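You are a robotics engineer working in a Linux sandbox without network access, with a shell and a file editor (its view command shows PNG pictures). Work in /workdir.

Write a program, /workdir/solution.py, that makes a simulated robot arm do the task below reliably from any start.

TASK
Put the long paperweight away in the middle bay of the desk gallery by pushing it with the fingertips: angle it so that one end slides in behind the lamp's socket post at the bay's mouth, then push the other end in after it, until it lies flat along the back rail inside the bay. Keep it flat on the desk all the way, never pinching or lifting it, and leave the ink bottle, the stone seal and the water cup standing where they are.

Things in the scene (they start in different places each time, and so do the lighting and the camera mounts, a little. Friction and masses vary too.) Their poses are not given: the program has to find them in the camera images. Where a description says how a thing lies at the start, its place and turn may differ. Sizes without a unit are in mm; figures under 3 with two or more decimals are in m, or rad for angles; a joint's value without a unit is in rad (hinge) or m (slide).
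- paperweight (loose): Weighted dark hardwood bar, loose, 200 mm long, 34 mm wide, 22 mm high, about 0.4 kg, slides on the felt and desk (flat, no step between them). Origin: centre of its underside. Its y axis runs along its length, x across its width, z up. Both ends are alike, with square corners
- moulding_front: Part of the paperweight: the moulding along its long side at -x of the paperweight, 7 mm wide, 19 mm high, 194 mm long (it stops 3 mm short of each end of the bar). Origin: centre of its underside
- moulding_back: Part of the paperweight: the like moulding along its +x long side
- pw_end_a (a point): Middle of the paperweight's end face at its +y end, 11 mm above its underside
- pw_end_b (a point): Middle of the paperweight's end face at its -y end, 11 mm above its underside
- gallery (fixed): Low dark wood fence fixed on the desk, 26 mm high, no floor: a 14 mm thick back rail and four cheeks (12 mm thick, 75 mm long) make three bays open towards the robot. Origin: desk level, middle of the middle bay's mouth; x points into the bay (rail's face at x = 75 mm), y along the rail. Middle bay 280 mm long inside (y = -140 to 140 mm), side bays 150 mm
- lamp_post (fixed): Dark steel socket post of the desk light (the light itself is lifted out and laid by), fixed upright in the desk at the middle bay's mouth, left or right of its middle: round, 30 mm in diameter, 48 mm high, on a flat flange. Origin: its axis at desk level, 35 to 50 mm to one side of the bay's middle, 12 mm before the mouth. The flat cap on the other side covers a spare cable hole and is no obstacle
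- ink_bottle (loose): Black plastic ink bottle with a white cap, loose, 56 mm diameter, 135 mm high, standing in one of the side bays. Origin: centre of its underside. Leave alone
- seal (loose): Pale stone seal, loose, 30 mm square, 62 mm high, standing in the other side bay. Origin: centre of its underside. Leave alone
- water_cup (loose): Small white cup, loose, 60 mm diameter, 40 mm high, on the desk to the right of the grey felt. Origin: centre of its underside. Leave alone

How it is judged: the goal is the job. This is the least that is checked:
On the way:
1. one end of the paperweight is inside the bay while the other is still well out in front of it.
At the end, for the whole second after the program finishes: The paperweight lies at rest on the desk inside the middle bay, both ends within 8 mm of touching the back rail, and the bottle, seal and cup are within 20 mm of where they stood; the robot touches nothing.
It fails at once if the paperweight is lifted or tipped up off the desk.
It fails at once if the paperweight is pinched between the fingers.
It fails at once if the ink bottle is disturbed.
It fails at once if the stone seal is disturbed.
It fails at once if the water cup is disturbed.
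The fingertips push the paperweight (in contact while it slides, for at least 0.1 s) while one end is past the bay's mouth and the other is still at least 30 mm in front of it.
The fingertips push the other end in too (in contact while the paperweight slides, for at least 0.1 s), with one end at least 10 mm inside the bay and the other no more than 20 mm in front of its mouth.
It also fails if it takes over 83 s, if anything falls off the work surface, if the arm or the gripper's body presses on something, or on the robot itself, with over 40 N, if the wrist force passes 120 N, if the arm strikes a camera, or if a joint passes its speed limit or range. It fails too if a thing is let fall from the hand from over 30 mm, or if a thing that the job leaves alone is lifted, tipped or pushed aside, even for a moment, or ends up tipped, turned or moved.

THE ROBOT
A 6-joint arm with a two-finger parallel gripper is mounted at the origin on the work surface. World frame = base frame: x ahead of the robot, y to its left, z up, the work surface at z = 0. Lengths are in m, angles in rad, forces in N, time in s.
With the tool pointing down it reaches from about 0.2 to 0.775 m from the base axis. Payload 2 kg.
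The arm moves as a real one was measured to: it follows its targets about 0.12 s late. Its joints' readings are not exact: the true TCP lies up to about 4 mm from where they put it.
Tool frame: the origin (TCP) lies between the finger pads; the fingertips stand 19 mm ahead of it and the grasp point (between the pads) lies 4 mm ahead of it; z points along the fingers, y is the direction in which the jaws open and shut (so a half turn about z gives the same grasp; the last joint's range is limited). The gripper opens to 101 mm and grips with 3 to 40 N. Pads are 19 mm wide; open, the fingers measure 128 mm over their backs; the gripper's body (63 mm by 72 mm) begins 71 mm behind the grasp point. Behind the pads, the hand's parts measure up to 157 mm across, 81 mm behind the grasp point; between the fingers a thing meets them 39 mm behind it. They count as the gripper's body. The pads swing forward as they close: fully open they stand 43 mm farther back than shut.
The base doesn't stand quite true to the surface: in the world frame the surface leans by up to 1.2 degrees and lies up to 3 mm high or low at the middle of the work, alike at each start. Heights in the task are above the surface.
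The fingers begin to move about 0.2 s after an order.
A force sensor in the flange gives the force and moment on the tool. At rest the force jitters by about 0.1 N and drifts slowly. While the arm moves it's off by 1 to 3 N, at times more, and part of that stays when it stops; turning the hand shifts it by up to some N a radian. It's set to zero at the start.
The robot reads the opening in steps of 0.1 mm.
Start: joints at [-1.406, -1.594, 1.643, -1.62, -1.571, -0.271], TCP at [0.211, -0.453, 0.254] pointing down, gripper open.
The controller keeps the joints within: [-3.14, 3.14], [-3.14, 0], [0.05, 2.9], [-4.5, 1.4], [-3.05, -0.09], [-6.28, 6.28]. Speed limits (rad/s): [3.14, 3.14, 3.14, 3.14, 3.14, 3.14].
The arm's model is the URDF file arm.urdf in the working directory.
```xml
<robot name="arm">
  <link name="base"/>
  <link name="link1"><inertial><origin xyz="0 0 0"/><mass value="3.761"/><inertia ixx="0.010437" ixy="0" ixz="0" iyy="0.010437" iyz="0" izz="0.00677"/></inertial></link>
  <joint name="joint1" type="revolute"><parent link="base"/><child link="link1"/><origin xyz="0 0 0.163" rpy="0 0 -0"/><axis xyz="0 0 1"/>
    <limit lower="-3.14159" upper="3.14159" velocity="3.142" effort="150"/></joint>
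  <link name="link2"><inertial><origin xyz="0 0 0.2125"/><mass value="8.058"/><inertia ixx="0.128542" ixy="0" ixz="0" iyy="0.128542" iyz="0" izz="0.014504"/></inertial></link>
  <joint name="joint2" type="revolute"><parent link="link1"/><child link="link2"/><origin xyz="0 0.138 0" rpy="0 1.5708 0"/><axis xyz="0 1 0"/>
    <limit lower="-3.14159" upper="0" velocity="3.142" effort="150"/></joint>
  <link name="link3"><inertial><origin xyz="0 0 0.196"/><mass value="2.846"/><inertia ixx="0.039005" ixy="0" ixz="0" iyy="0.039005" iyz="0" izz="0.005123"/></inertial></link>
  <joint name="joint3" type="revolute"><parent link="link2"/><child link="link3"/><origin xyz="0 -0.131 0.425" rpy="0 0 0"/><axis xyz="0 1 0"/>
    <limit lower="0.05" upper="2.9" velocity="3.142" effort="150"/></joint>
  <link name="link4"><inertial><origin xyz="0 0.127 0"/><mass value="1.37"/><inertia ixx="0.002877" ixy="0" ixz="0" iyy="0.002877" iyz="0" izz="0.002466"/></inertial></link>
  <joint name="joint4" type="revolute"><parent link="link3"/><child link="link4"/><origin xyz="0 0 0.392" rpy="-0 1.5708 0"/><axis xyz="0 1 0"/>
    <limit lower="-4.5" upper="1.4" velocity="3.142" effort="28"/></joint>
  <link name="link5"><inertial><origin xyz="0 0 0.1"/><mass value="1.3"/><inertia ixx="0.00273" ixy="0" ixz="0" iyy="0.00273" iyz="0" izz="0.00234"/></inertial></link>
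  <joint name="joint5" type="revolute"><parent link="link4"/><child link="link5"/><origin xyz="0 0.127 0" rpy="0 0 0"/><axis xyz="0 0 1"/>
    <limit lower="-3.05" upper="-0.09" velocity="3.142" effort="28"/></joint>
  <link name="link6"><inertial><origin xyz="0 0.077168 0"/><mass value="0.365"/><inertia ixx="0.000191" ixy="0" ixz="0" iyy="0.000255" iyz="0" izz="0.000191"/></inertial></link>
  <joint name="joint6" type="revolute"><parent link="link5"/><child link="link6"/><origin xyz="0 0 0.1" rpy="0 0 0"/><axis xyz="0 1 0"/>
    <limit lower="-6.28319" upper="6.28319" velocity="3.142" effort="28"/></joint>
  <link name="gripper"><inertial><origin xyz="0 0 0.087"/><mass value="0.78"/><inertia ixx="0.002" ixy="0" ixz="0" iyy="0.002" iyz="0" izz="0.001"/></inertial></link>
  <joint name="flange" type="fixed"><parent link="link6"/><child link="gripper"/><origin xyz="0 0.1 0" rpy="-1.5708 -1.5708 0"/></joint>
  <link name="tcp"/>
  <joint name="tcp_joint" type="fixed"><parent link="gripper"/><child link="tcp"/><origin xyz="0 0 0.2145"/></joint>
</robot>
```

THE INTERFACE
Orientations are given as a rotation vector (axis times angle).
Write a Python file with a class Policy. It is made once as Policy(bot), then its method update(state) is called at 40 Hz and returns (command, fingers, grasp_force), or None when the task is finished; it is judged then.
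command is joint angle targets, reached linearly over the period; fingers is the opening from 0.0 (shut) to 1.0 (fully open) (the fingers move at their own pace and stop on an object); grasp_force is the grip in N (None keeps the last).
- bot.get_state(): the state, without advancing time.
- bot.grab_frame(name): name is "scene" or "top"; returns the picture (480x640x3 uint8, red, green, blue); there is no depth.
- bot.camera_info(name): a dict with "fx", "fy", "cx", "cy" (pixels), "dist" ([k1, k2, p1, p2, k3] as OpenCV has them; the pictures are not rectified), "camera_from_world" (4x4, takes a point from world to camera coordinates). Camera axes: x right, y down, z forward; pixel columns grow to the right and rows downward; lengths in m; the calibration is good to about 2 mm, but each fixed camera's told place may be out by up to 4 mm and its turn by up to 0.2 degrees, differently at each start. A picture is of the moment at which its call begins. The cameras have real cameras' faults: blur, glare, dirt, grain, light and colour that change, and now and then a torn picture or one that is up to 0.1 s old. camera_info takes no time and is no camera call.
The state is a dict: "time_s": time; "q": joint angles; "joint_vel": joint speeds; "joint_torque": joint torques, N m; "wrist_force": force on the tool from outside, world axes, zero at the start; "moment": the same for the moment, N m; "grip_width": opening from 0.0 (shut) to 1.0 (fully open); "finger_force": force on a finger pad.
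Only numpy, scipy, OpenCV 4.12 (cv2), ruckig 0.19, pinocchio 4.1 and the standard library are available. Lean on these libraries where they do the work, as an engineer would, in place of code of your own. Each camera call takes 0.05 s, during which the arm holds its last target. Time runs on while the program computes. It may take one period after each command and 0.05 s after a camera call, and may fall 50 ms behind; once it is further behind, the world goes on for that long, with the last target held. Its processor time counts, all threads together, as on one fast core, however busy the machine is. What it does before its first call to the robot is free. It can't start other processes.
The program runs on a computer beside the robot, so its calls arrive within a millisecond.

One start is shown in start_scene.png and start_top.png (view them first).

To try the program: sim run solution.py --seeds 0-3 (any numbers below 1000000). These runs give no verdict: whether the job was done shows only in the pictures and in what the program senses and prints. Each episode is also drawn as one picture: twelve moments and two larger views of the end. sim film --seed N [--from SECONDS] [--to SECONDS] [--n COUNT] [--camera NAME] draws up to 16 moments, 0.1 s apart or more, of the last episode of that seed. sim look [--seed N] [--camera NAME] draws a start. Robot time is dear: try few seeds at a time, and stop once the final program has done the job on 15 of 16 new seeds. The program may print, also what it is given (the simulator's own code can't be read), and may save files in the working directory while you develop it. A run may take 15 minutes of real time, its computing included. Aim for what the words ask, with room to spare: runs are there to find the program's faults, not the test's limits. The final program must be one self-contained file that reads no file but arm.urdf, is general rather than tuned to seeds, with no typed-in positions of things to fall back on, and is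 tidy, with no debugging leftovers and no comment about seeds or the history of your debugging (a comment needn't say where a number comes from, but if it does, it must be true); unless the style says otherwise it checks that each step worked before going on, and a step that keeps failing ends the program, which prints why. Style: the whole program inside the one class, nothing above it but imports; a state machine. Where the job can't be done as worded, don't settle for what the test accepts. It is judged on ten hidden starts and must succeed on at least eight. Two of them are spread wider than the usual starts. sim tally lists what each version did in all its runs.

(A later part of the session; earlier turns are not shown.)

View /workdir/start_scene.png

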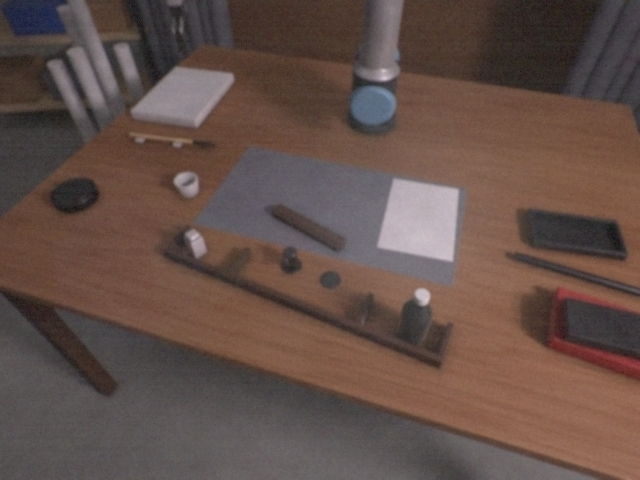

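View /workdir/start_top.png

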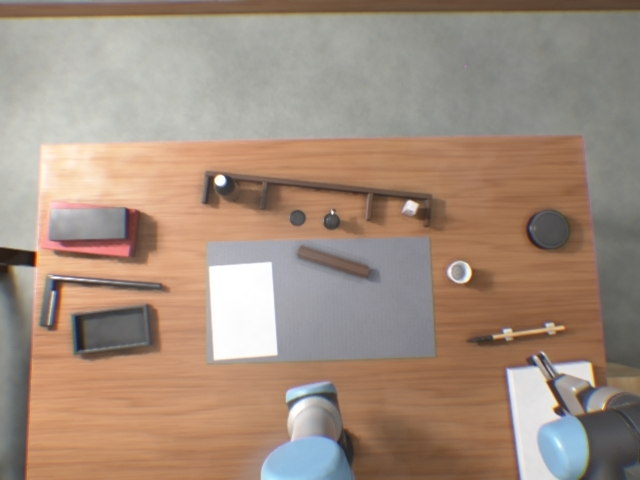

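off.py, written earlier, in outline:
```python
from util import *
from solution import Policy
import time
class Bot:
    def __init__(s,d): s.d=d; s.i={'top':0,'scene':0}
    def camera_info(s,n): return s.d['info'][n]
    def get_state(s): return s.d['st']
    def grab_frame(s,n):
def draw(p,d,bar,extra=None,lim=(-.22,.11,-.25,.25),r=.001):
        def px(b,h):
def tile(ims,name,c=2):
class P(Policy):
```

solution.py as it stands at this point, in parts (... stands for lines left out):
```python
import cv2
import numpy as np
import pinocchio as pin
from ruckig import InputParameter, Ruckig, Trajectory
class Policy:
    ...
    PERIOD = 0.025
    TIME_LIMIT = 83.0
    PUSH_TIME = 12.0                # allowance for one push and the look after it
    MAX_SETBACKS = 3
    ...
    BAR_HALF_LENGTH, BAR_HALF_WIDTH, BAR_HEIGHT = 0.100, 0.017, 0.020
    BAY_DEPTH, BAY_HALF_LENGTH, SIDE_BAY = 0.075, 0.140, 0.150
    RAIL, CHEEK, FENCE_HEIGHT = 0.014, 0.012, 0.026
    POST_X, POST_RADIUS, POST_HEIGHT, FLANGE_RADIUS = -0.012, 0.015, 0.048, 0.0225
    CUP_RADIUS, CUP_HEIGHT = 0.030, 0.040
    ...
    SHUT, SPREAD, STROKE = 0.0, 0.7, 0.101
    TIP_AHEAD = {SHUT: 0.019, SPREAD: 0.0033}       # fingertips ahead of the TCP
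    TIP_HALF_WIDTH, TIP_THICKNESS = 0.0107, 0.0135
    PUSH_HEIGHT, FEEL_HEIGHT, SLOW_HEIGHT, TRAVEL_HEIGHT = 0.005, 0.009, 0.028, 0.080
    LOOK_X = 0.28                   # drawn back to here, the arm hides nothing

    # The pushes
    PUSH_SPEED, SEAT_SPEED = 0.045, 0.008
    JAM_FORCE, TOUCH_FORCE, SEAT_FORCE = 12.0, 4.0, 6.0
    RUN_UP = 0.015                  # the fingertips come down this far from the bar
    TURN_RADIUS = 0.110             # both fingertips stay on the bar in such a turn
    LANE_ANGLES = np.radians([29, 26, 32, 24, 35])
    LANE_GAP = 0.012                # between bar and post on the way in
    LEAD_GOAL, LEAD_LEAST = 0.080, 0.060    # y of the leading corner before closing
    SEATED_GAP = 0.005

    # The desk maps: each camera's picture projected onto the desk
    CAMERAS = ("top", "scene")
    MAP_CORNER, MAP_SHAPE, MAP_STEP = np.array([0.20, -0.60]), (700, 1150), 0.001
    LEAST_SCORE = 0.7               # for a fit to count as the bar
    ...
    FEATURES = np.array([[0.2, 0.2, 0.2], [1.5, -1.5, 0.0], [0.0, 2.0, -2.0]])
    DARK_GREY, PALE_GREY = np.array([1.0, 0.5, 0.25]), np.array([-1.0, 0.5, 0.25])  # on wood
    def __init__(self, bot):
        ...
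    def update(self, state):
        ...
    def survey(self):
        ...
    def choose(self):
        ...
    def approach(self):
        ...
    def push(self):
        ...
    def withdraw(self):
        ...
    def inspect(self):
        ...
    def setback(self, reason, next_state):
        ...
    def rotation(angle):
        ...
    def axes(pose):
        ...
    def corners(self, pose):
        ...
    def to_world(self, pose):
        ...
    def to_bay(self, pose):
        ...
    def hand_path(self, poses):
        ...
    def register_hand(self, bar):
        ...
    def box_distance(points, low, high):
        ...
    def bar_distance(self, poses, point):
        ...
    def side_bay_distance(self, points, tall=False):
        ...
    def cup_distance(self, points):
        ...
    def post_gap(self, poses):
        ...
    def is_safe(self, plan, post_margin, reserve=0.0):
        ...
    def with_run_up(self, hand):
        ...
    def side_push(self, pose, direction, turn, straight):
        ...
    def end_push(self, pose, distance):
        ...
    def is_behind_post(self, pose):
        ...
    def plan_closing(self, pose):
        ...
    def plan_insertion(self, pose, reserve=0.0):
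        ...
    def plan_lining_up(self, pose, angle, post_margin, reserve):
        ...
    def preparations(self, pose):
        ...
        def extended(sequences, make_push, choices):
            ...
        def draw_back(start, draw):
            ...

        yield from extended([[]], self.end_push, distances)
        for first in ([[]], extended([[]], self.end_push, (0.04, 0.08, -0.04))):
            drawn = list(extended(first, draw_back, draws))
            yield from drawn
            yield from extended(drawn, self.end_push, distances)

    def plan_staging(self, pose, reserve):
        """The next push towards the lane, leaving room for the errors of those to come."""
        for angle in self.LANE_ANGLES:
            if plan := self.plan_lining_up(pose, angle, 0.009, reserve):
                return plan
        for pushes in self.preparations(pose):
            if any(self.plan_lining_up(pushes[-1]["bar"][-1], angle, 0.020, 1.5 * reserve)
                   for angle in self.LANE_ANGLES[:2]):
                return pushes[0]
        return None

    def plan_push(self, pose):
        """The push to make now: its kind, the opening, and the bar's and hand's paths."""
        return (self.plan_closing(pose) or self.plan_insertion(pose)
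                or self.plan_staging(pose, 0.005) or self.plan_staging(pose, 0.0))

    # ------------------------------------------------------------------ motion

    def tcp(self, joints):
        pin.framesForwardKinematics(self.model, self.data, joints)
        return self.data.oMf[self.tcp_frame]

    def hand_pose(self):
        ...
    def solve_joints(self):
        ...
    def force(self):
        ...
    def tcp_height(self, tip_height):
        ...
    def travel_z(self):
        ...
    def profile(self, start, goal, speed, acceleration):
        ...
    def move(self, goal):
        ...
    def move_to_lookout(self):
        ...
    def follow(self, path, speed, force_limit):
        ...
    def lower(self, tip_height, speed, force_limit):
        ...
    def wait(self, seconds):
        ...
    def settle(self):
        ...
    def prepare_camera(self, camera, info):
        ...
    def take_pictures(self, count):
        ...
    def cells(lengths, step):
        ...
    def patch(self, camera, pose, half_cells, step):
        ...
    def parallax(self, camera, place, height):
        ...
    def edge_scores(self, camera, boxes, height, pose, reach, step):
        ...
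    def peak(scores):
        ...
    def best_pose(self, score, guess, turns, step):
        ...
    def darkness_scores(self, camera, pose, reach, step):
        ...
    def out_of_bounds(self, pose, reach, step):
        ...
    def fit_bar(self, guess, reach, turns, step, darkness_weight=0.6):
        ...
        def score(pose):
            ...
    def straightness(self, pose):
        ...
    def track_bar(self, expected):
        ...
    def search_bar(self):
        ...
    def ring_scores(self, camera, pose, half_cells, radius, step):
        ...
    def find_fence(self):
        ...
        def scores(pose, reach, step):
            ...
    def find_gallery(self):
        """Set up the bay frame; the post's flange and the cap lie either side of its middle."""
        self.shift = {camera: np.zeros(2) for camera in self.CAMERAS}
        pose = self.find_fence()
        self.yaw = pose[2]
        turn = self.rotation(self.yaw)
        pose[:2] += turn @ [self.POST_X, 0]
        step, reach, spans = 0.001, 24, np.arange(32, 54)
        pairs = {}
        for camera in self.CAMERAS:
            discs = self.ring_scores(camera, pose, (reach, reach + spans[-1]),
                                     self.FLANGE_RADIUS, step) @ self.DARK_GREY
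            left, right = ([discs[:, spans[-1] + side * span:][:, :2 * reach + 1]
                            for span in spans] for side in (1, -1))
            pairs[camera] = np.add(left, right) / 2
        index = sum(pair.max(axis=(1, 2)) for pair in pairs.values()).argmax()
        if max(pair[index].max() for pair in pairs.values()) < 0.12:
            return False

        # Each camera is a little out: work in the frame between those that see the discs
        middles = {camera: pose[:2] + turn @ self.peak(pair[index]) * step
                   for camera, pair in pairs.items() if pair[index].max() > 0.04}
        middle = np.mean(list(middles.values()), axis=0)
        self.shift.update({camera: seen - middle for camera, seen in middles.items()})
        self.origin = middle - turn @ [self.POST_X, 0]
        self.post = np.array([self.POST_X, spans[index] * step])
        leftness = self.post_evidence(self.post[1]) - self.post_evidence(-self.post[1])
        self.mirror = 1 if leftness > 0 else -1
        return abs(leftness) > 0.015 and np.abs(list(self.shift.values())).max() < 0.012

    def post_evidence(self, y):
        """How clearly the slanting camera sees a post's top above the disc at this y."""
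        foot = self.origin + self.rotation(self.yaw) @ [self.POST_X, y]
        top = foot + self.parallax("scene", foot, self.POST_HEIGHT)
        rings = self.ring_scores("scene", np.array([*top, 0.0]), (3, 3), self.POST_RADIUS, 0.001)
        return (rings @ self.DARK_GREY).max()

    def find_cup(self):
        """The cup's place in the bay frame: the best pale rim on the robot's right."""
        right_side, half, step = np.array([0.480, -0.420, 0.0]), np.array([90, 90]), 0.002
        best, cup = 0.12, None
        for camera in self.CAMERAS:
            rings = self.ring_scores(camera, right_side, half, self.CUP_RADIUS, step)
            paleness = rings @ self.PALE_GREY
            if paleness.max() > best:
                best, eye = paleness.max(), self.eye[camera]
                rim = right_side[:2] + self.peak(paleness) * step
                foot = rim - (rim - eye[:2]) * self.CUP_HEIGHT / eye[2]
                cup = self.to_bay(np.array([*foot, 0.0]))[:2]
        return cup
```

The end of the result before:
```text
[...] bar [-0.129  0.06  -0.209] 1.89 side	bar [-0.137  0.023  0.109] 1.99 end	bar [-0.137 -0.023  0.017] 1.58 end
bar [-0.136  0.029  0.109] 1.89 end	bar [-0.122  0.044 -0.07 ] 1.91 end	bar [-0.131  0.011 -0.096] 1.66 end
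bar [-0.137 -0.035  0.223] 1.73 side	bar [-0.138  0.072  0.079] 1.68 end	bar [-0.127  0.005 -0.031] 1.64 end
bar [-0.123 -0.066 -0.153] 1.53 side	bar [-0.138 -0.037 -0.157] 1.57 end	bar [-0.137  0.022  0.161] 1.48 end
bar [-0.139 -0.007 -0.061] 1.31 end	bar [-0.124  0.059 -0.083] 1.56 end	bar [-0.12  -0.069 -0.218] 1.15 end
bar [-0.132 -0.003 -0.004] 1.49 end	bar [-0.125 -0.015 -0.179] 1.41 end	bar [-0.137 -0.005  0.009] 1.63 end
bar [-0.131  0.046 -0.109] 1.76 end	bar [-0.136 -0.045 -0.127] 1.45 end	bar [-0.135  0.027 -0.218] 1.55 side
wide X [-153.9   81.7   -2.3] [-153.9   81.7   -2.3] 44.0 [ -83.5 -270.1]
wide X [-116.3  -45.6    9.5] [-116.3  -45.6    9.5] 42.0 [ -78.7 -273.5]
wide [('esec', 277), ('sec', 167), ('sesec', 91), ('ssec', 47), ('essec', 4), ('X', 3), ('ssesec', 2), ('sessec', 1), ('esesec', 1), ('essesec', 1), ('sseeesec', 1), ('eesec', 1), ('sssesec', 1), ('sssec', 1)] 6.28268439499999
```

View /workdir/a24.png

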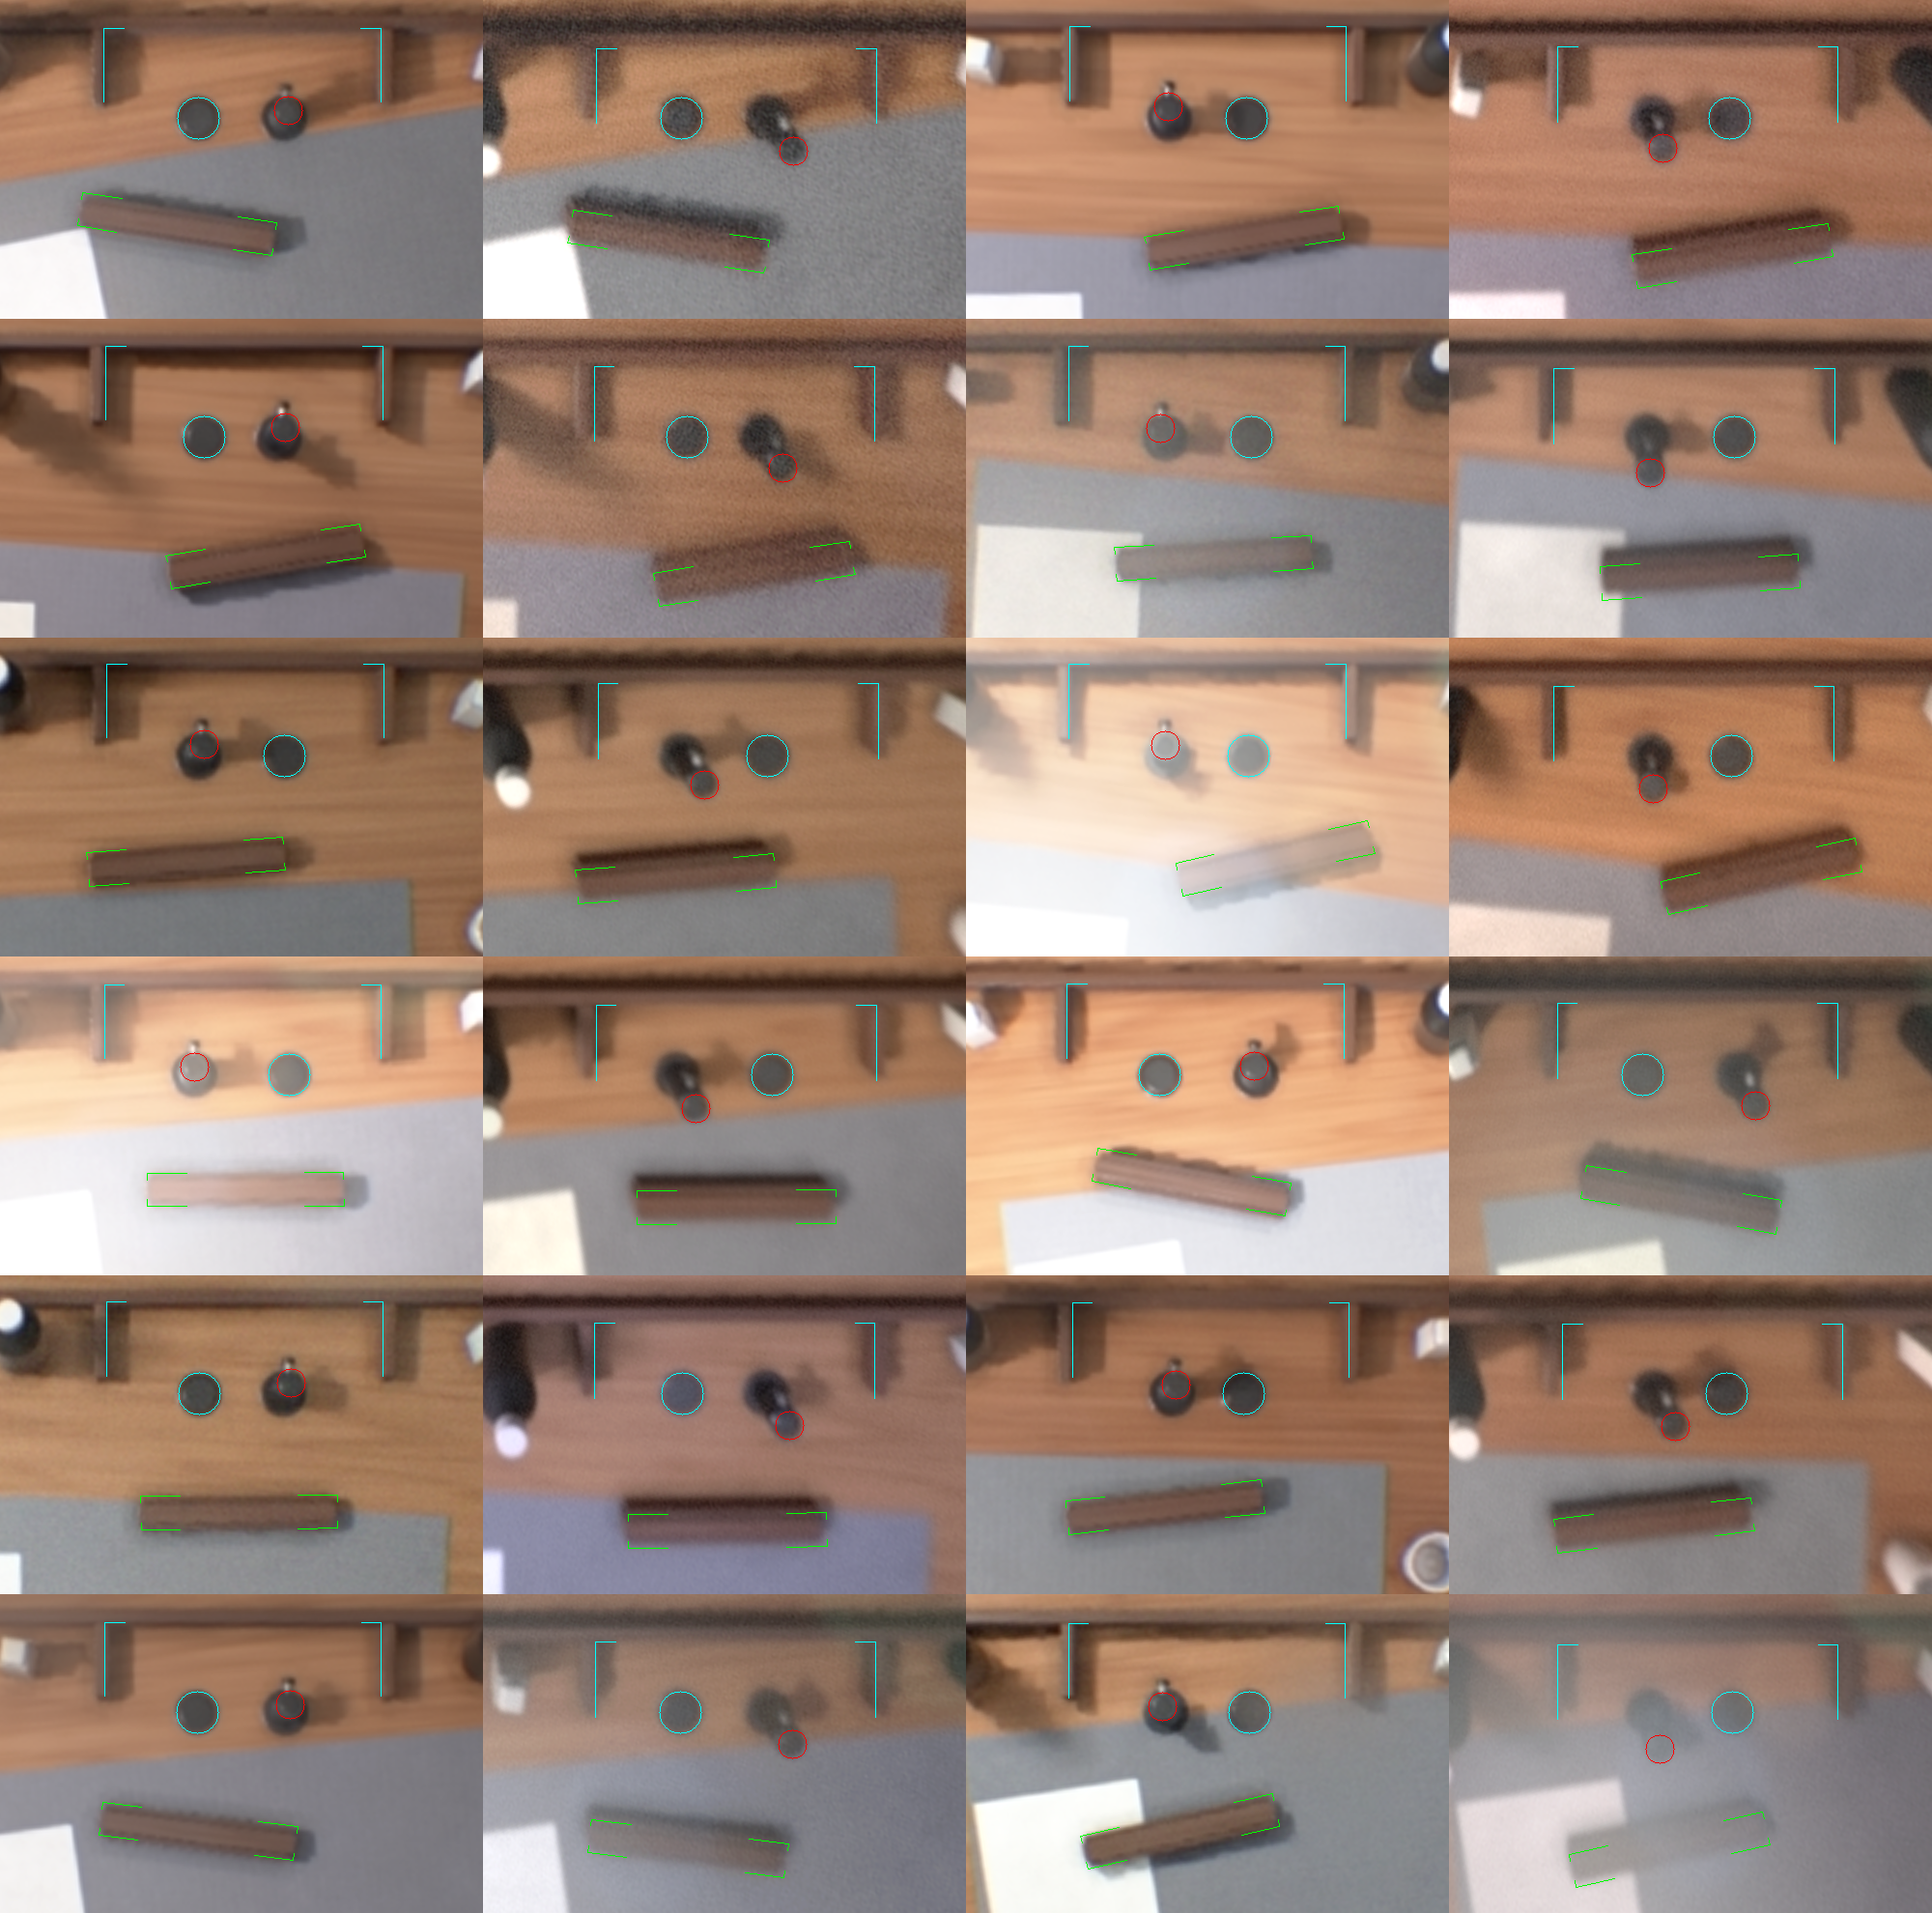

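```bash
cd /workdir; cat > pe.py <<'E'
from off import *
np.set_printoptions(precision=3,suppress=True)
for f in files():
    d=pickle.load(open(f,'rb'));p=P(Bot(d));p.take_pictures(5);p.find_gallery();o=[]
    for s in(p.mirror,-p.mirror):
        foot=p.origin+p.rotation(p.yaw)@[p.POST_X,s*p.post[1]]
        top=foot+p.parallax('top',foot,.048)
        pa=p.patch('top',np.r_[foot,0],np.array([12,12]),.001)[...,0]
        scr=p.patch('top',np.r_[top+p.rotation(p.yaw)@[.021,0],p.yaw],np.array([3,14]),.001)@p.DARK_GREY
        o.append([p.post_evidence(s*p.post[1]),pa.std(),scr.std()])
    print(np.subtract(*o),end=' ')
E
python pe.py
cat > mc2.py <<'E'
from off import *
import sys,collections
from multiprocessing import Pool
d=pickle.load(open(files()[0],'rb'));p=Policy(Bot(d))
np.set_printoptions(precision=0,suppress=True)
def one(a):
    i,w=a;rng=np.random.default_rng(i);U=lambda c,h:c+w*h*rng.uniform(-1,1)
    p.origin=np.array([U(.632,.072),U(0,.15)]);p.yaw=U(0,.17);p.mirror=1
    p.post=np.array([-.012,rng.uniform(.035,.05)]);p.cup=p.to_bay(np.array([U(.46,.06),U(-.4,.05),0]))[:2]
    b=np.array([U(-.13,.01),U(0,.072),U(0,.25)]);b0=b.copy();seq=''
    if p.cup_distance(p.corners(b))<.03 or p.side_bay_distance(p.cup)<.04: return 'skip'
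    for k in range(7):
        pl=p.plan_push(b)
        if pl is None: seq+='X';print(w,seq,b0*[1e3,1e3,57.3],b*[1e3,1e3,57.3],p.post[1]*1e3//1,p.cup*1e3);break
        seq+=pl['kind'][0]
        if pl['kind']=='close':break
        b=pl['bar'][-1]+rng.normal(size=3)*np.array([.002,.002,.013])*(1.3 if k==0 else 1 if k==1 else .6)
        b[0]-=max(0,p.corners(b)[:,0].max()-.077)
    return seq
for w in(1,1.35): print(w,collections.Counter(Pool(4).map(one,[(i,w) for i in range(400)],5)).most_common())
E
OMP_NUM_THREADS=1 python mc2.py
```

```text
[0.206 0.054 0.084] [0.127 0.066 0.111] [0.235 0.064 0.108] [0.121 0.016 0.035] [0.185 0.024 0.11 ] [0.099 0.044 0.07 ] [0.167 0.05  0.103] [0.132 0.034 0.083] [0.148 0.054 0.081] [0.143 0.042 0.069] [0.075 0.042 0.055] [0.176 0.008 0.024] [0.176 0.036 0.101] [0.105 0.054 0.045] [0.096 0.058 0.082] [0.111 0.039 0.059] [0.131 0.062 0.061] [0.209 0.044 0.104] [0.224 0.079 0.127] [0.208 0.046 0.095] [0.219 0.054 0.093] [0.176 0.053 0.074] [0.116 0.041 0.056] [0.164 0.034 0.076] [0.118 0.036 0.083] [0.158 0.039 0.11 ] [0.166 0.074 0.09 ] [0.167 0.006 0.074] [0.186 0.074 0.085] [0.163 0.016 0.06 ] [0.131 0.013 0.045] [0.138 0.025 0.112] [0.177 0.064 0.085] [0.161 0.018 0.04 ] [0.099 0.046 0.073] [0.023 0.057 0.062] 1 X [-130.  -47.  -13.] [-130.  -47.  -13.] 44.0 [ -85. -257.]
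1 X [-135.  -35.   -4.] [-135.  -35.   -4.] 49.0 [ -83. -238.]
1 X [-121.   64.   11.] [-121.   64.   11.] 45.0 [ -94. -266.]
1 X [-121.   71.   -3.] [-121.   71.   -3.] 49.0 [ -64. -266.]
1 X [-121.   34.   -8.] [-121.   34.   -8.] 36.0 [-117. -244.]
1 [('esec', 279), ('sec', 64), ('sesec', 41), ('ssec', 6), ('X', 5), ('essec', 4), ('skip', 1)]
1.35 esX [-135.  -28.  -16.] [ -29. -104.   25.] 39.0 [-141. -257.]
1.35 X [-137.  -48.   -6.] [-137.  -48.   -6.] 49.0 [ -48. -183.]
1.35 X [-141.   -2.  -15.] [-141.   -2.  -15.] 47.0 [-144. -215.]
1.35 X [-139.   29.    3.] [-139.   29.    3.] 39.0 [-100. -265.]
1.35 X [-141.  -89.  -19.] [-141.  -89.  -19.] 48.0 [ -73. -253.]
1.35 [('esec', 193), ('sec', 96), ('sesec', 63), ('ssec', 19), ('X', 12), ('skip', 11), ('esesec', 2), ('ssesec', 1), ('esX', 1), ('sssec', 1), ('essec', 1)]
```

```bash
cd /workdir; python - <<'E'
s=open('solution.py').read()
def rep(a,b,n=1):
    global s
    assert s.count(a)==n,a
    s=s.replace(a,b)
def between(a,b,new):
    global s
    i=s.index(a);j=s.index(b,i);s=s[:i]+new+s[j:]
between("    def post_evidence","    def find_cup",'''    def post_evidence(self, y):
        """Signs of a post on the disc at this y: its top seen aslant, its relief from above."""
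        foot = self.origin + self.rotation(self.yaw) @ [self.POST_X, y]
        top = foot + self.parallax("scene", foot, self.POST_HEIGHT)
        rings = self.ring_scores("scene", np.array([*top, 0.0]), (3, 3), self.POST_RADIUS, 0.001)
        disc = self.patch("top", np.array([*foot, 0.0]), np.array([12, 12]), 0.001)
        return (rings @ self.DARK_GREY).max() + disc[..., 0].std()

''')
rep("abs(leftness) > 0.015","abs(leftness) > 0.02")
rep("LANE_ANGLES = np.radians([29, 26, 32, 24, 35])","LANE_ANGLES = np.radians([29, 26, 32, 24, 35, 38, 41, 44])     # best first")
between("    def plan_staging","    # ------------------------------------------------------------------ motion",'''    def plan_staging(self, pose, angles, reserve):
        """The next push towards a lane, with a reserve for the errors of those to come."""
        for angle in angles:
            if plan := self.plan_lining_up(pose, angle, 0.009, reserve):
                return plan
        for pushes in self.preparations(pose):
            prepared = pushes[-1]["bar"][-1]
            if any(self.plan_lining_up(prepared, angle, 0.012 + reserve, reserve + 0.002)
                   for angle in angles):
                return pushes[0]
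        return None

    def plan_push(self, pose):
        """The push to make now: its kind, the opening, and the bar's and hand's paths."""
        return (self.plan_closing(pose) or self.plan_insertion(pose)
                or self.plan_staging(pose, self.LANE_ANGLES[:4], 0.006)
                or self.plan_staging(pose, self.LANE_ANGLES, 0.0))

''')
open('solution.py','w').write(s)
E
OMP_NUM_THREADS=1 python mc2.py
```

```text
1 X [-121.   34.   -8.] [-121.   34.   -8.] 36.0 [-117. -244.]
1 [('esec', 286), ('sec', 63), ('sesec', 34), ('ssec', 12), ('essec', 3), ('X', 1), ('skip', 1)]
1.35 X [-118.   46.  -11.] [-118.   46.  -11.] 36.0 [-109. -188.]
1.35 esX [-135.  -28.  -16.] [ -29. -104.   25.] 39.0 [-141. -257.]
1.35 eX [-119.  -28.   16.] [-106.   13.   18.] 48.0 [-149. -229.]
1.35 X [-141.   -2.  -15.] [-141.   -2.  -15.] 47.0 [-144. -215.]
1.35 X [-137.   56.    3.] [-137.   56.    3.] 35.0 [-160. -211.]
1.35 [('esec', 202), ('sec', 95), ('sesec', 64), ('ssec', 20), ('skip', 11), ('X', 3), ('sssec', 1), ('ssesec', 1), ('esX', 1), ('eX', 1), ('esssec', 1)]
```

```bash
cd /workdir; sed -n 1,400p solution.py; awk 'length>100{print FILENAME": "FNR}' solution.py
```

```bash
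cd /workdir; cat solution.py wrap.py > dev.py; sim run dev.py --seeds 6-9 | tee log3.txt
```

```text
import cv2
import numpy as np
import pinocchio as pin
from ruckig import InputParameter, Ruckig, Trajectory


class Policy:
    """Pushes the paperweight (the "bar") into the gallery's middle bay.

    A state machine that looks, chooses one push, makes it and looks again:

        survey -> choose -> approach -> push -> withdraw -> inspect -> choose ... -> done

    Each state is a generator that yields once per control period and returns the
    name of the next state. The pushes are:

        side    spread fingertips on a long side: turn the bar and line it up with the
                lane that leads in behind the post
        end     shut fingertips on an end face: shift the bar, or slide it up that lane
        close   shut fingertips swing the trailing end in and seat the bar on the rail

    Planning is done in the bay frame: the gallery's frame, mirrored where needed so that
    the post is on the +y side. A pose there is (x, y, angle); the angle is zero along the
    rail and positive when the +y (leading) end is the deeper one. Units: m, rad, N, s.
    """

    PERIOD = 0.025
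    TIME_LIMIT = 83.0
    PUSH_TIME = 12.0                # allowance for one push and the look after it
    MAX_SETBACKS = 3

    # The things
    BAR_HALF_LENGTH, BAR_HALF_WIDTH, BAR_HEIGHT = 0.100, 0.017, 0.020
    BAY_DEPTH, BAY_HALF_LENGTH, SIDE_BAY = 0.075, 0.140, 0.150
    RAIL, CHEEK, FENCE_HEIGHT = 0.014, 0.012, 0.026
    POST_X, POST_RADIUS, POST_HEIGHT, FLANGE_RADIUS = -0.012, 0.015, 0.048, 0.0225
    CUP_RADIUS, CUP_HEIGHT = 0.030, 0.040

    # The hand
    SHUT, SPREAD, STROKE = 0.0, 0.7, 0.101
    TIP_AHEAD = {SHUT: 0.019, SPREAD: 0.0033}       # fingertips ahead of the TCP
    TIP_HALF_WIDTH, TIP_THICKNESS = 0.0107, 0.0135
    PUSH_HEIGHT, FEEL_HEIGHT, SLOW_HEIGHT, TRAVEL_HEIGHT = 0.005, 0.009, 0.028, 0.080
    LOOK_X = 0.28                   # drawn back to here, the arm hides nothing

    # The pushes
    PUSH_SPEED, SEAT_SPEED = 0.045, 0.008
    JAM_FORCE, TOUCH_FORCE, SEAT_FORCE = 12.0, 4.0, 6.0
    RUN_UP = 0.015                  # the fingertips come down this far from the bar
    TURN_RADIUS = 0.110             # both fingertips stay on the bar in such a turn
    LANE_ANGLES = np.radians([29, 26, 32, 24, 35, 38, 41, 44])     # best first
    LANE_GAP = 0.012                # between bar and post on the way in
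    LEAD_GOAL, LEAD_LEAST = 0.080, 0.060    # y of the leading corner before closing
    SEATED_GAP = 0.005

    # The desk maps: each camera's picture projected onto the desk
    CAMERAS = ("top", "scene")
    MAP_CORNER, MAP_SHAPE, MAP_STEP = np.array([0.20, -0.60]), (700, 1150), 0.001
    LEAST_SCORE = 0.7               # for a fit to count as the bar
    # From log (red, green, blue) to brightness and two colour contrasts that shadows keep
    FEATURES = np.array([[0.2, 0.2, 0.2], [1.5, -1.5, 0.0], [0.0, 2.0, -2.0]])
    DARK_GREY, PALE_GREY = np.array([1.0, 0.5, 0.25]), np.array([-1.0, 0.5, 0.25])  # on wood

    def __init__(self, bot):
        self.model = pin.buildModelFromUrdf("arm.urdf")
        self.data = self.model.createData()
        self.tcp_frame = self.model.getFrameId("tcp")
        self.bot = bot
        self.eye, self.lookup = {}, {}
        for camera in self.CAMERAS:
            self.prepare_camera(camera, bot.camera_info(camera))
        self.shift = {camera: np.zeros(2) for camera in self.CAMERAS}
        self.maps = {}

        self.sensed = bot.get_state()
        self.joints = np.array(self.sensed["q"])
        self.target = self.hand_pose()
        self.opening = self.SHUT
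        self.resting_force = np.array(self.sensed["wrist_force"])
        self.desk_z = None
        self.hand_offset = np.zeros(2)      # a place by the joints less that by the cameras
        self.offset_variance = np.eye(2) * 0.004 ** 2

        self.origin = self.yaw = self.mirror = self.post = self.cup = None
        self.bar = self.plan = self.pushed_to = None
        self.felt_rail = False
        self.setbacks = 0
        self.reason = ""

        self.states = {"survey": self.survey, "choose": self.choose,
                       "approach": self.approach, "push": self.push,
                       "withdraw": self.withdraw, "inspect": self.inspect}
        self.state = "survey"
        self.steps = self.survey()

    def update(self, state):
        self.sensed = state
        self.resting_force += 0.03 * self.force()   # the sensor's zero wanders
        while self.state in self.states:
            try:
                next(self.steps)
                return self.solve_joints(), self.opening, 10.0
            except StopIteration as finished:
                self.state = finished.value
                if self.state in self.states:
                    self.steps = self.states[self.state]()
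        print(f"{self.state} after {state['time_s']:.1f} s: {self.reason}")
        return None

    # ------------------------------------------------------------------ states

    def survey(self):
        """Find the gallery, the post, the cup and the bar while the arm is out of view."""
        yield
        self.take_pictures(5)
        if not self.find_gallery():
            return self.setback("cannot make out the gallery and its post", "survey")
        self.cup = self.find_cup()
        score, found = self.search_bar()
        if score < self.LEAST_SCORE:
            return self.setback("cannot find the paperweight", "survey")
        self.bar = found
        yield from self.move_to_lookout()
        return "choose"

    def choose(self):
        """Finish if touch and sight agree that the bar is home, else plan the next push."""
        yield
        gap = self.BAY_DEPTH - self.corners(self.bar)[2:, 0].min()
        if self.felt_rail and gap < self.SEATED_GAP:
            self.reason = "the paperweight lies along the rail, felt and seen"
            return "done"
        if self.sensed["time_s"] > self.TIME_LIMIT - self.PUSH_TIME:
            self.reason = "no time left for another push"
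            return "failed"
        self.plan = self.plan_push(self.bar)
        if self.plan is None:
            self.pushed_to = None
            return self.setback(f"no safe push from pose {np.round(self.bar, 3)}", "inspect")
        return "approach"

    def approach(self):
        """Bring the fingertips down beside the bar; the first time, feel for the desk."""
        self.opening = self.plan["opening"]
        self.pushed_to = None
        start = self.hand_path(self.plan["hand"])[0]
        yield from self.move(start)
        yield from self.move([*start[:2], self.tcp_height(self.SLOW_HEIGHT), start[3]])
        yield from self.settle()
        if abs(self.sensed["grip_width"] - self.opening) > 0.05:
            return self.setback("the fingers did not reach their opening", "withdraw")
        height = self.FEEL_HEIGHT if self.desk_z is None else self.PUSH_HEIGHT
        if not (yield from self.lower(height, 0.04, self.SEAT_FORCE)):
            return self.setback("the fingertips came down on something", "withdraw")
        if self.desk_z is None:
            yield from self.settle()
            if (yield from self.lower(-0.012, 0.007, self.TOUCH_FORCE)):
                return self.setback("did not feel the desk", "withdraw")
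            self.desk_z = self.target[2] - self.TIP_AHEAD[self.opening]
            yield from self.move([*start[:2], self.tcp_height(self.PUSH_HEIGHT), start[3]])
        yield from self.settle()
        return "push"

    def push(self):
        """Run the planned push; a closing push creeps on until the rail stops the bar."""
        path = self.hand_path(self.plan["hand"])
        path[:, 3] += self.target[3] - path[0, 3]
        free = yield from self.follow(path, self.PUSH_SPEED, self.JAM_FORCE)
        ahead = self.rotation(self.to_world(self.plan["hand"][-1])[2])[:, 0]
        trouble = None if free else f"the {self.plan['kind']} push jammed"
        if free and self.plan["kind"] == "close":
            creep = np.array([self.target, self.target + [*(0.018 * ahead), 0, 0]])
            if (yield from self.follow(creep, self.SEAT_SPEED, self.SEAT_FORCE)):
                trouble = "did not feel the rail behind the paperweight"
        yield from self.wait(0.25)
        place = self.hand_pose()[:2]
        progress = np.linalg.norm(path[1:, :2] - place, axis=1).argmin()
        self.bar = self.plan["bar"][progress]       # expected, until it is seen again
        self.pushed_to = None if trouble else (place, ahead)
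        yield from self.move(self.target - [*(0.006 * ahead), 0, 0])
        return self.setback(trouble, "withdraw") if trouble else "withdraw"

    def withdraw(self):
        """Lift straight up and clear the cameras' view."""
        yield from self.move([*self.target[:2], self.travel_z(), self.target[3]])
        yield from self.move_to_lookout()
        return "inspect"

    def inspect(self):
        """See where the bar has got to, and check that the push moved it."""
        yield from self.settle()
        if self.setbacks > self.MAX_SETBACKS:
            return "failed"
        self.take_pictures(3)
        score, found = self.track_bar(self.bar)
        as_pushed = self.pushed_to and score >= self.LEAST_SCORE and self.register_hand(found)
        if not as_pushed:
            wide_score, wide_found = self.search_bar()
            if wide_score > 1.15 * score:
                score, found = wide_score, wide_found
        if score < self.LEAST_SCORE:
            return self.setback("lost sight of the paperweight", "inspect")
        self.bar = found
        self.felt_rail = as_pushed and self.plan["kind"] == "close"
        if self.pushed_to and not as_pushed:
            return self.setback("the paperweight is not where the fingertips left it", "choose")
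        return "choose"

    def setback(self, reason, next_state):
        """Count a failed step; too many end the program, once the hand is clear."""
        print(f"{self.state}: {reason}")
        self.setbacks += 1
        self.reason = reason
        if self.setbacks > self.MAX_SETBACKS and next_state != "withdraw":
            return "failed"
        return next_state

    # ---------------------------------------------------------------- geometry

    @staticmethod
    def rotation(angle):
        return np.array([[np.cos(angle), -np.sin(angle)], [np.sin(angle), np.cos(angle)]])

    @staticmethod
    def axes(pose):
        """Unit vectors across (towards the rail) and along the bar, for one pose or many."""
        sin, cos = np.sin(pose[..., 2]), np.cos(pose[..., 2])
        return np.stack([cos, -sin], -1), np.stack([sin, cos], -1)

    def corners(self, pose):
        """Front trailing, front leading, back trailing and back leading corner."""
        across, along = self.axes(pose)
        return np.stack([pose[..., :2] + a * self.BAR_HALF_WIDTH * across
                         + b * self.BAR_HALF_LENGTH * along
                         for a in (-1, 1) for b in (-1, 1)], -2)

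    def to_world(self, pose):
        place = self.origin + self.rotation(self.yaw) @ (pose[:2] * [1, self.mirror])
        return np.array([*place, self.yaw - self.mirror * pose[2]])

    def to_bay(self, pose):
        place = self.rotation(-self.yaw) @ (pose[:2] - self.origin) * [1, self.mirror]
        angle = self.mirror * (self.yaw - pose[2])
        return np.array([*place, (angle + np.pi / 2) % np.pi - np.pi / 2])

    def hand_path(self, poses):
        """Bay-frame hand poses as (x, y, z, yaw) targets at the present height.

        A half turn of the hand makes no difference, so the wrist takes the shorter way,
        leaning towards the middle of its range.
        """
        world = np.array([self.to_world(pose) for pose in poses])
        half_turns = round((0.5 * self.target[3] - world[0, 2]) / np.pi)
        return np.c_[world[:, :2] + self.hand_offset, np.full(len(world), self.target[2]),
                     world[:, 2] + half_turns * np.pi]

    def register_hand(self, bar):
        """Check that the pushed face lies where the fingertips stopped.

        What is left over refines the offset between hand and cameras (a Kalman update).
        """
        place, ahead = self.pushed_to
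        depth = self.BAR_HALF_LENGTH if self.plan["kind"] == "end" else self.BAR_HALF_WIDTH
        seen = self.to_world(bar)[:2] + self.hand_offset
        error = ahead @ (place - seen) + self.TIP_HALF_WIDTH + depth
        if abs(error) > 0.013:
            return False
        spread = self.offset_variance @ ahead
        gain = spread / (ahead @ spread + 0.0015 ** 2)
        self.hand_offset += gain * error
        self.offset_variance -= np.outer(gain, spread)
        return True

    # ---------------------------------------------------------------- planning

    @staticmethod
    def box_distance(points, low, high):
        """Distance from points to an axis-aligned rectangle, zero inside it."""
        outside = np.maximum(np.maximum(np.subtract(low, points), points - high), 0)
        return np.linalg.norm(outside, axis=-1)

    def bar_distance(self, poses, point):
        across, along = self.axes(poses)
        offset = point - poses[..., :2]
        local = np.stack([(offset * across).sum(-1), (offset * along).sum(-1)], -1)
        half = np.array([self.BAR_HALF_WIDTH, self.BAR_HALF_LENGTH])
        return self.box_distance(local, -half, half)

    def side_bay_distance(self, points, tall=False):
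        """Distance to the nearer side bay and its cheeks, or to what may stand tall in it."""
        folded = np.stack([points[..., 0], np.abs(points[..., 1])], -1)
        low = np.array([0, self.BAY_HALF_LENGTH])
        high = low + [self.BAY_DEPTH, 2 * self.CHEEK + self.SIDE_BAY]
        if not tall:
            return self.box_distance(folded, low, high)
        rounding = 0.020
        return self.box_distance(folded, low + [0, self.CHEEK] + rounding, high) - rounding

    def cup_distance(self, points):
        if self.cup is None:
            return np.inf
        return np.linalg.norm(points - self.cup, axis=-1).min() - self.CUP_RADIUS

    def post_gap(self, poses):
        return self.bar_distance(poses, self.post) - self.POST_RADIUS

    def is_safe(self, plan, post_margin, reserve=0.0):
        """Whether bar and hand keep clear of everything, with the reserve to spare."""
        bar, hand = plan["bar"], plan["hand"]
        corners = self.corners(bar)
        cheek_tips = [np.array([0, side * self.BAY_HALF_LENGTH]) for side in (-1, 1)]
        to_fence = min(self.side_bay_distance(corners).min(),
                       *(self.bar_distance(bar, tip).min() for tip in cheek_tips))
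        if (self.post_gap(bar).min() < post_margin or to_fence < 0.006 + reserve
                or self.cup_distance(corners) < 0.025 + reserve):
            return False
        jaw, gap = self.axes(hand)[1], plan["opening"] * self.STROKE / 2
        # Each part of the hand is a pair of discs, drawn some millimetres too large
        for part, offset, radius in (("tips", gap + self.TIP_THICKNESS / 2, 0.018),
                                     ("knuckles", gap + 0.020, 0.022), ("body", 0.008, 0.048)):
            discs = np.stack([hand[:, :2] - offset * jaw, hand[:, :2] + offset * jaw])
            room = self.side_bay_distance(discs, tall=part != "tips").min()
            if part != "body":
                to_post = np.linalg.norm(discs - self.post, axis=-1).min() - self.POST_RADIUS
                room = min(room, to_post, self.cup_distance(discs) - 0.008)
            if room < radius + reserve:
                return False
        return True

    def with_run_up(self, hand):
        start = hand[0] - [*(self.RUN_UP * self.axes(hand[0])[0]), 0]
        return np.vstack([start, hand])

    def side_push(self, pose, direction, turn, straight):
        """An arc, then a straight, towards the rail (direction 1) or away from it (-1)."""
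        angles = pose[2] + np.linspace(0, turn, 2 + int(abs(turn) / 0.03))
        radius = direction * np.copysign(self.TURN_RADIUS, turn)
        arc = np.c_[pose[0] + radius * (np.sin(angles) - np.sin(pose[2])),
                    pose[1] + radius * (np.cos(angles) - np.cos(pose[2])), angles]
        step = np.array([*(direction * self.axes(arc[-1])[0]), 0])
        bar = np.vstack([arc, arc[-1] + np.outer(np.linspace(0, straight, 20), step)])
        behind = direction * (self.BAR_HALF_WIDTH + self.TIP_HALF_WIDTH) * self.axes(bar)[0]
        hand = np.c_[bar[:, :2] - behind, bar[:, 2] + (direction < 0) * np.pi]
        return {"kind": "side", "opening": self.SPREAD, "bar": bar,
                "hand": self.with_run_up(hand)}

    def end_push(self, pose, distance):
        """A straight push along the bar; the rail, if met, steers the leading end."""
        direction, along = np.sign(distance), self.axes(pose)[1]
        travel = np.linspace(0, distance, 2 + int(abs(distance) / 0.003))
        tail = pose[:2] + np.outer(travel - direction * self.BAR_HALF_LENGTH, along)
        angles = np.full(len(tail), pose[2])
        if direction > 0:
            room = self.BAY_DEPTH - self.BAR_HALF_WIDTH * np.cos(pose[2]) - tail[:, 0]
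            steepest = np.arcsin(np.clip(room / (2 * self.BAR_HALF_LENGTH), -1, 1))
            angles = np.minimum(angles, steepest)
        bar = np.c_[tail, angles]
        bar[:, :2] += direction * self.BAR_HALF_LENGTH * self.axes(bar)[1]
        hand = np.c_[tail - direction * self.TIP_HALF_WIDTH * along,
                     np.full(len(tail), pose[2] - direction * np.pi / 2)]
        return {"kind": "end", "opening": self.SHUT, "bar": bar, "hand": self.with_run_up(hand)}

    def is_behind_post(self, pose):
        across, along = self.axes(pose)
        offset = self.post - pose[:2]
        return (offset @ across < -self.BAR_HALF_WIDTH
                and offset @ along < self.BAR_HALF_LENGTH)

    def plan_closing(self, pose):
        """Swing the trailing end in, once it will clear the cheek."""
        corners = self.corners(pose)
        inside = corners[2, 0] > 0.010
        if not self.is_behind_post(pose) or (corners[3, 1] < self.LEAD_LEAST and not inside):
            return None
        y = np.clip(corners[0, 1] + 0.045, -0.080, self.post[1] - 0.065)  # clear of the post
        face_x = corners[0, 0] + (y - corners[0, 1]) * np.tan(pose[2])
        first_x = face_x - self.TIP_HALF_WIDTH - self.TIP_THICKNESS * abs(np.tan(pose[2]))
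        seated_x = self.BAY_DEPTH - self.BAR_HALF_WIDTH
        last_x = seated_x - self.BAR_HALF_WIDTH - self.TIP_HALF_WIDTH - 0.009
        hand = np.linspace([min(first_x, last_x), y, 0], [last_x, y, 0], 20)
        bar = np.linspace(pose, [seated_x, corners[0, 1] + self.BAR_HALF_LENGTH, 0], 20)
        return {"kind": "close", "opening": self.SHUT, "bar": bar, "hand": self.with_run_up(hand)}

    def plan_insertion(self, pose, reserve=0.0):
        """Slide the bar up the lane, if that leaves it ready to be closed."""
        longest = 0.300
        bar = self.end_push(pose, longest)["bar"]
        lead_y = self.corners(bar)[:, 3, 1]
        beside = (self.post - bar[:, :2]) @ self.axes(pose)[1] < self.BAR_HALF_LENGTH - 0.010
        blocked = self.post_gap(bar) < np.where(beside, 0.002, 0.005)
        last = np.argmax(blocked | (lead_y > self.LEAD_GOAL)) - 1
        if last < 2 or lead_y[last] < self.LEAD_LEAST + 0.006:
            return None
        plan = self.end_push(pose, longest * last / (len(bar) - 1))
        ready = self.is_behind_post(plan["bar"][-1]) and self.is_safe(plan, 0.0, reserve)
        return plan if ready else None

    def plan_lining_up(self, pose, angle, post_margin, reserve):
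        """Turn the bar to the given angle and push it across into the lane."""
        turned = self.side_push(pose, 1, angle - pose[2], 0)["bar"][-1]
```

```text
seed 6: ran (42.8 s, 0.6 s of it while the program computed)
  peaks (forces smoothed over 0.04 s; joint_speed as a share of its limit): {'wrist_N': 9.98, 'joint_speed': 0.49}
  printed:
    t 2.4 bar [-119.5  -46.1  -12.8] dev None gap 91.6 lead [-125.   55.]
       plan side [-173.9  -44.6   15.9]
       reg err 4.0 off [-3.4 -0.8]
    t 12.1 bar [-169.4  -43.9   17.1] dev [4.4 0.7 1.3] gap 97.0 lead [-124.   47.]
       plan side [ -44.5 -110.5   29. ]
       reg err 2.7 off [-2.8  1.4]
    t 21.6 bar [ -46.5 -108.3   29.8] dev [-2.   2.2  0.8] gap 37.0 lead [ 18. -30.]
       plan end [12.3 -1.6 28.7]
       reg err 3.8 off [-1.7 -1.7]
    t 31.3 bar [13.  -6.6 29.7] dev [ 0.7 -5.   1. ] gap 12.3 lead [77. 72.]
       plan close [58.  14.9  0. ]
       reg err 0.1 off [-1.6 -1.7]
    t 41.2 bar [59.   6.9  0. ] dev [ 1. -8.  0.] gap 39.0 lead [ 76. 107.]
    done after 41.5 s: the paperweight lies along the rail, felt and seen
    key 2795351741 origin [0.6158 0.0886] -0.04014257279586958 -1 [-0.012  0.039] desk -0.0014320368441470858 cup [-0.1205  0.4725]
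seed 7: ran (49.46 s, 0.71 s of it while the program computed)
  peaks (forces smoothed over 0.04 s; joint_speed as a share of its limit): {'wrist_N': 12.81, 'joint_speed': 0.56}
  printed:
    t 2.4 bar [-130.3   -2.4  -13.8] dev None gap 92.8 lead [-138.   99.]
       plan side [-157.6   -5.6    0.6]
       reg err 0.9 off [-0.8  0.1]
    t 11.5 bar [-156.6   -7.6   -0.4] dev [ 1. -2. -1.] gap 112.9 lead [-140.   93.]
       plan end [-156.2  -57.6   -0.4]
       reg err -1.2 off [-0.7  1.1]
    t 19.2 bar [-155.2  -58.6   -1.7] dev [ 1.  -1.  -1.3] gap 114.0 lead [-141.   42.]
       plan side [ -41.1 -104.2   29. ]
       reg err 1.9 off [0.  0.6]
    t 28.8 bar [ -41.9 -101.5   27.8] dev [-0.8  2.7 -1.3] gap 29.1 lead [ 20. -21.]
       plan end [10.6 -1.6 27.8]
       reg err 2.0 off [0.5 1.4]
    t 38.1 bar [ 7.1 -2.1 26.8] dev [-3.6 -0.5 -1. ] gap 3.5 lead [67. 80.]
       plan close [58.  16.2  0. ]
       reg err -0.2 off [0.5 1.4]
    t 47.8 bar [59.  14.2  0.3] dev [ 1.  -2.   0.3] gap 39.1 lead [ 76. 114.]
    done after 48.2 s: the paperweight lies along the rail, felt and seen
    key 1225324336 origin [0.564  0.0465] -0.08203047484373349 1 [-0.012  0.039] desk -0.0017771512524903691 cup [-0.0308 -0.4753]
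seed 8: ran (41.08 s, 0.91 s of it while the program computed)
  peaks (forces smoothed over 0.04 s; joint_speed as a share of its limit): {'wrist_N': 13.17, 'joint_speed': 0.54}
  printed:
    t 2.7 bar [-136.6  -44.1   -7.3] dev None gap 102.7 lead [-132.   57.]
       plan end [-132.2  -78.8   -7.3]
       reg err 1.9 off [0.1 1.7]
    t 11.4 bar [-133.4  -76.9   -6.5] dev [-1.2  1.9  0.8] gap 102.5 lead [-128.   24.]
       plan side [ -43.4 -103.4   29. ]
       reg err -3.1 off [-3.   1.5]
    t 20.6 bar [ -39.3 -102.3   29.5] dev [4.1 1.1 0.5] gap 36.4 lead [ 25. -24.]
       plan end [13.6 -2.7 27.8]
       reg err 0.9 off [-2.5  1.2]
    t 30.0 bar [14.  -4.  28.3] dev [ 0.4 -1.4  0.5] gap 13.6 lead [76. 76.]
       plan close [58. 16.  0.]
       reg err -1.9 off [-3.4  1.1]
    t 39.5 bar [59.  9.  0.] dev [ 1. -7.  0.] gap 39.0 lead [ 76. 109.]
    done after 39.8 s: the paperweight lies along the rail, felt and seen
    key 3238958820 origin [0.5996 0.0762] 0.0890117918517108 -1 [-0.012  0.044] desk -0.0019080627825476086 cup [-0.1704  0.5008]
seed 9: ran (34.28 s, 0.57 s of it while the program computed)
  peaks (forces smoothed over 0.04 s; joint_speed as a share of its limit): {'wrist_N': 11.75, 'joint_speed': 0.48}
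  printed:
    t 2.4 bar [-124.5  -63.9   -5.8] dev None gap 90.2 lead [-118.   37.]
       plan side [-34.1 -91.6  29. ]
       reg err -7.1 off [-5.2 -3.5]
    t 13.4 bar [-27.  -93.3  29.8] dev [ 7.1 -1.8  0.8] gap 27.1 lead [ 37. -15.]
       plan end [16.1 -5.3 26.2]
       reg err 2.0 off [-4.2 -4.9]
    t 22.7 bar [16.1 -7.5 27.7] dev [-0.1 -2.2  1.5] gap 14.5 lead [78. 73.]
       plan close [58.  11.8  0. ]
       reg err 3.9 off [-2.4 -4.8]
    t 32.6 bar [56.   5.8  0.3] dev [-2.  -6.   0.3] gap 36.1 lead [ 73. 106.]
    done after 33.0 s: the paperweight lies along the rail, felt and seen
    key 534336735 origin [0.6415 0.065 ] 0.08552113334772214 -1 [-0.012  0.039] desk -0.0019279576271682168 cup [-0.214   0.4616]
seed 6 drawn, picture: /workdir/pics/film_47_6.png
seed 7 drawn, picture: /workdir/pics/film_47_7.png
seed 8 drawn, picture: /workdir/pics/film_47_8.png
seed 9 drawn, picture: /workdir/pics/film_47_9.png
4 run
```

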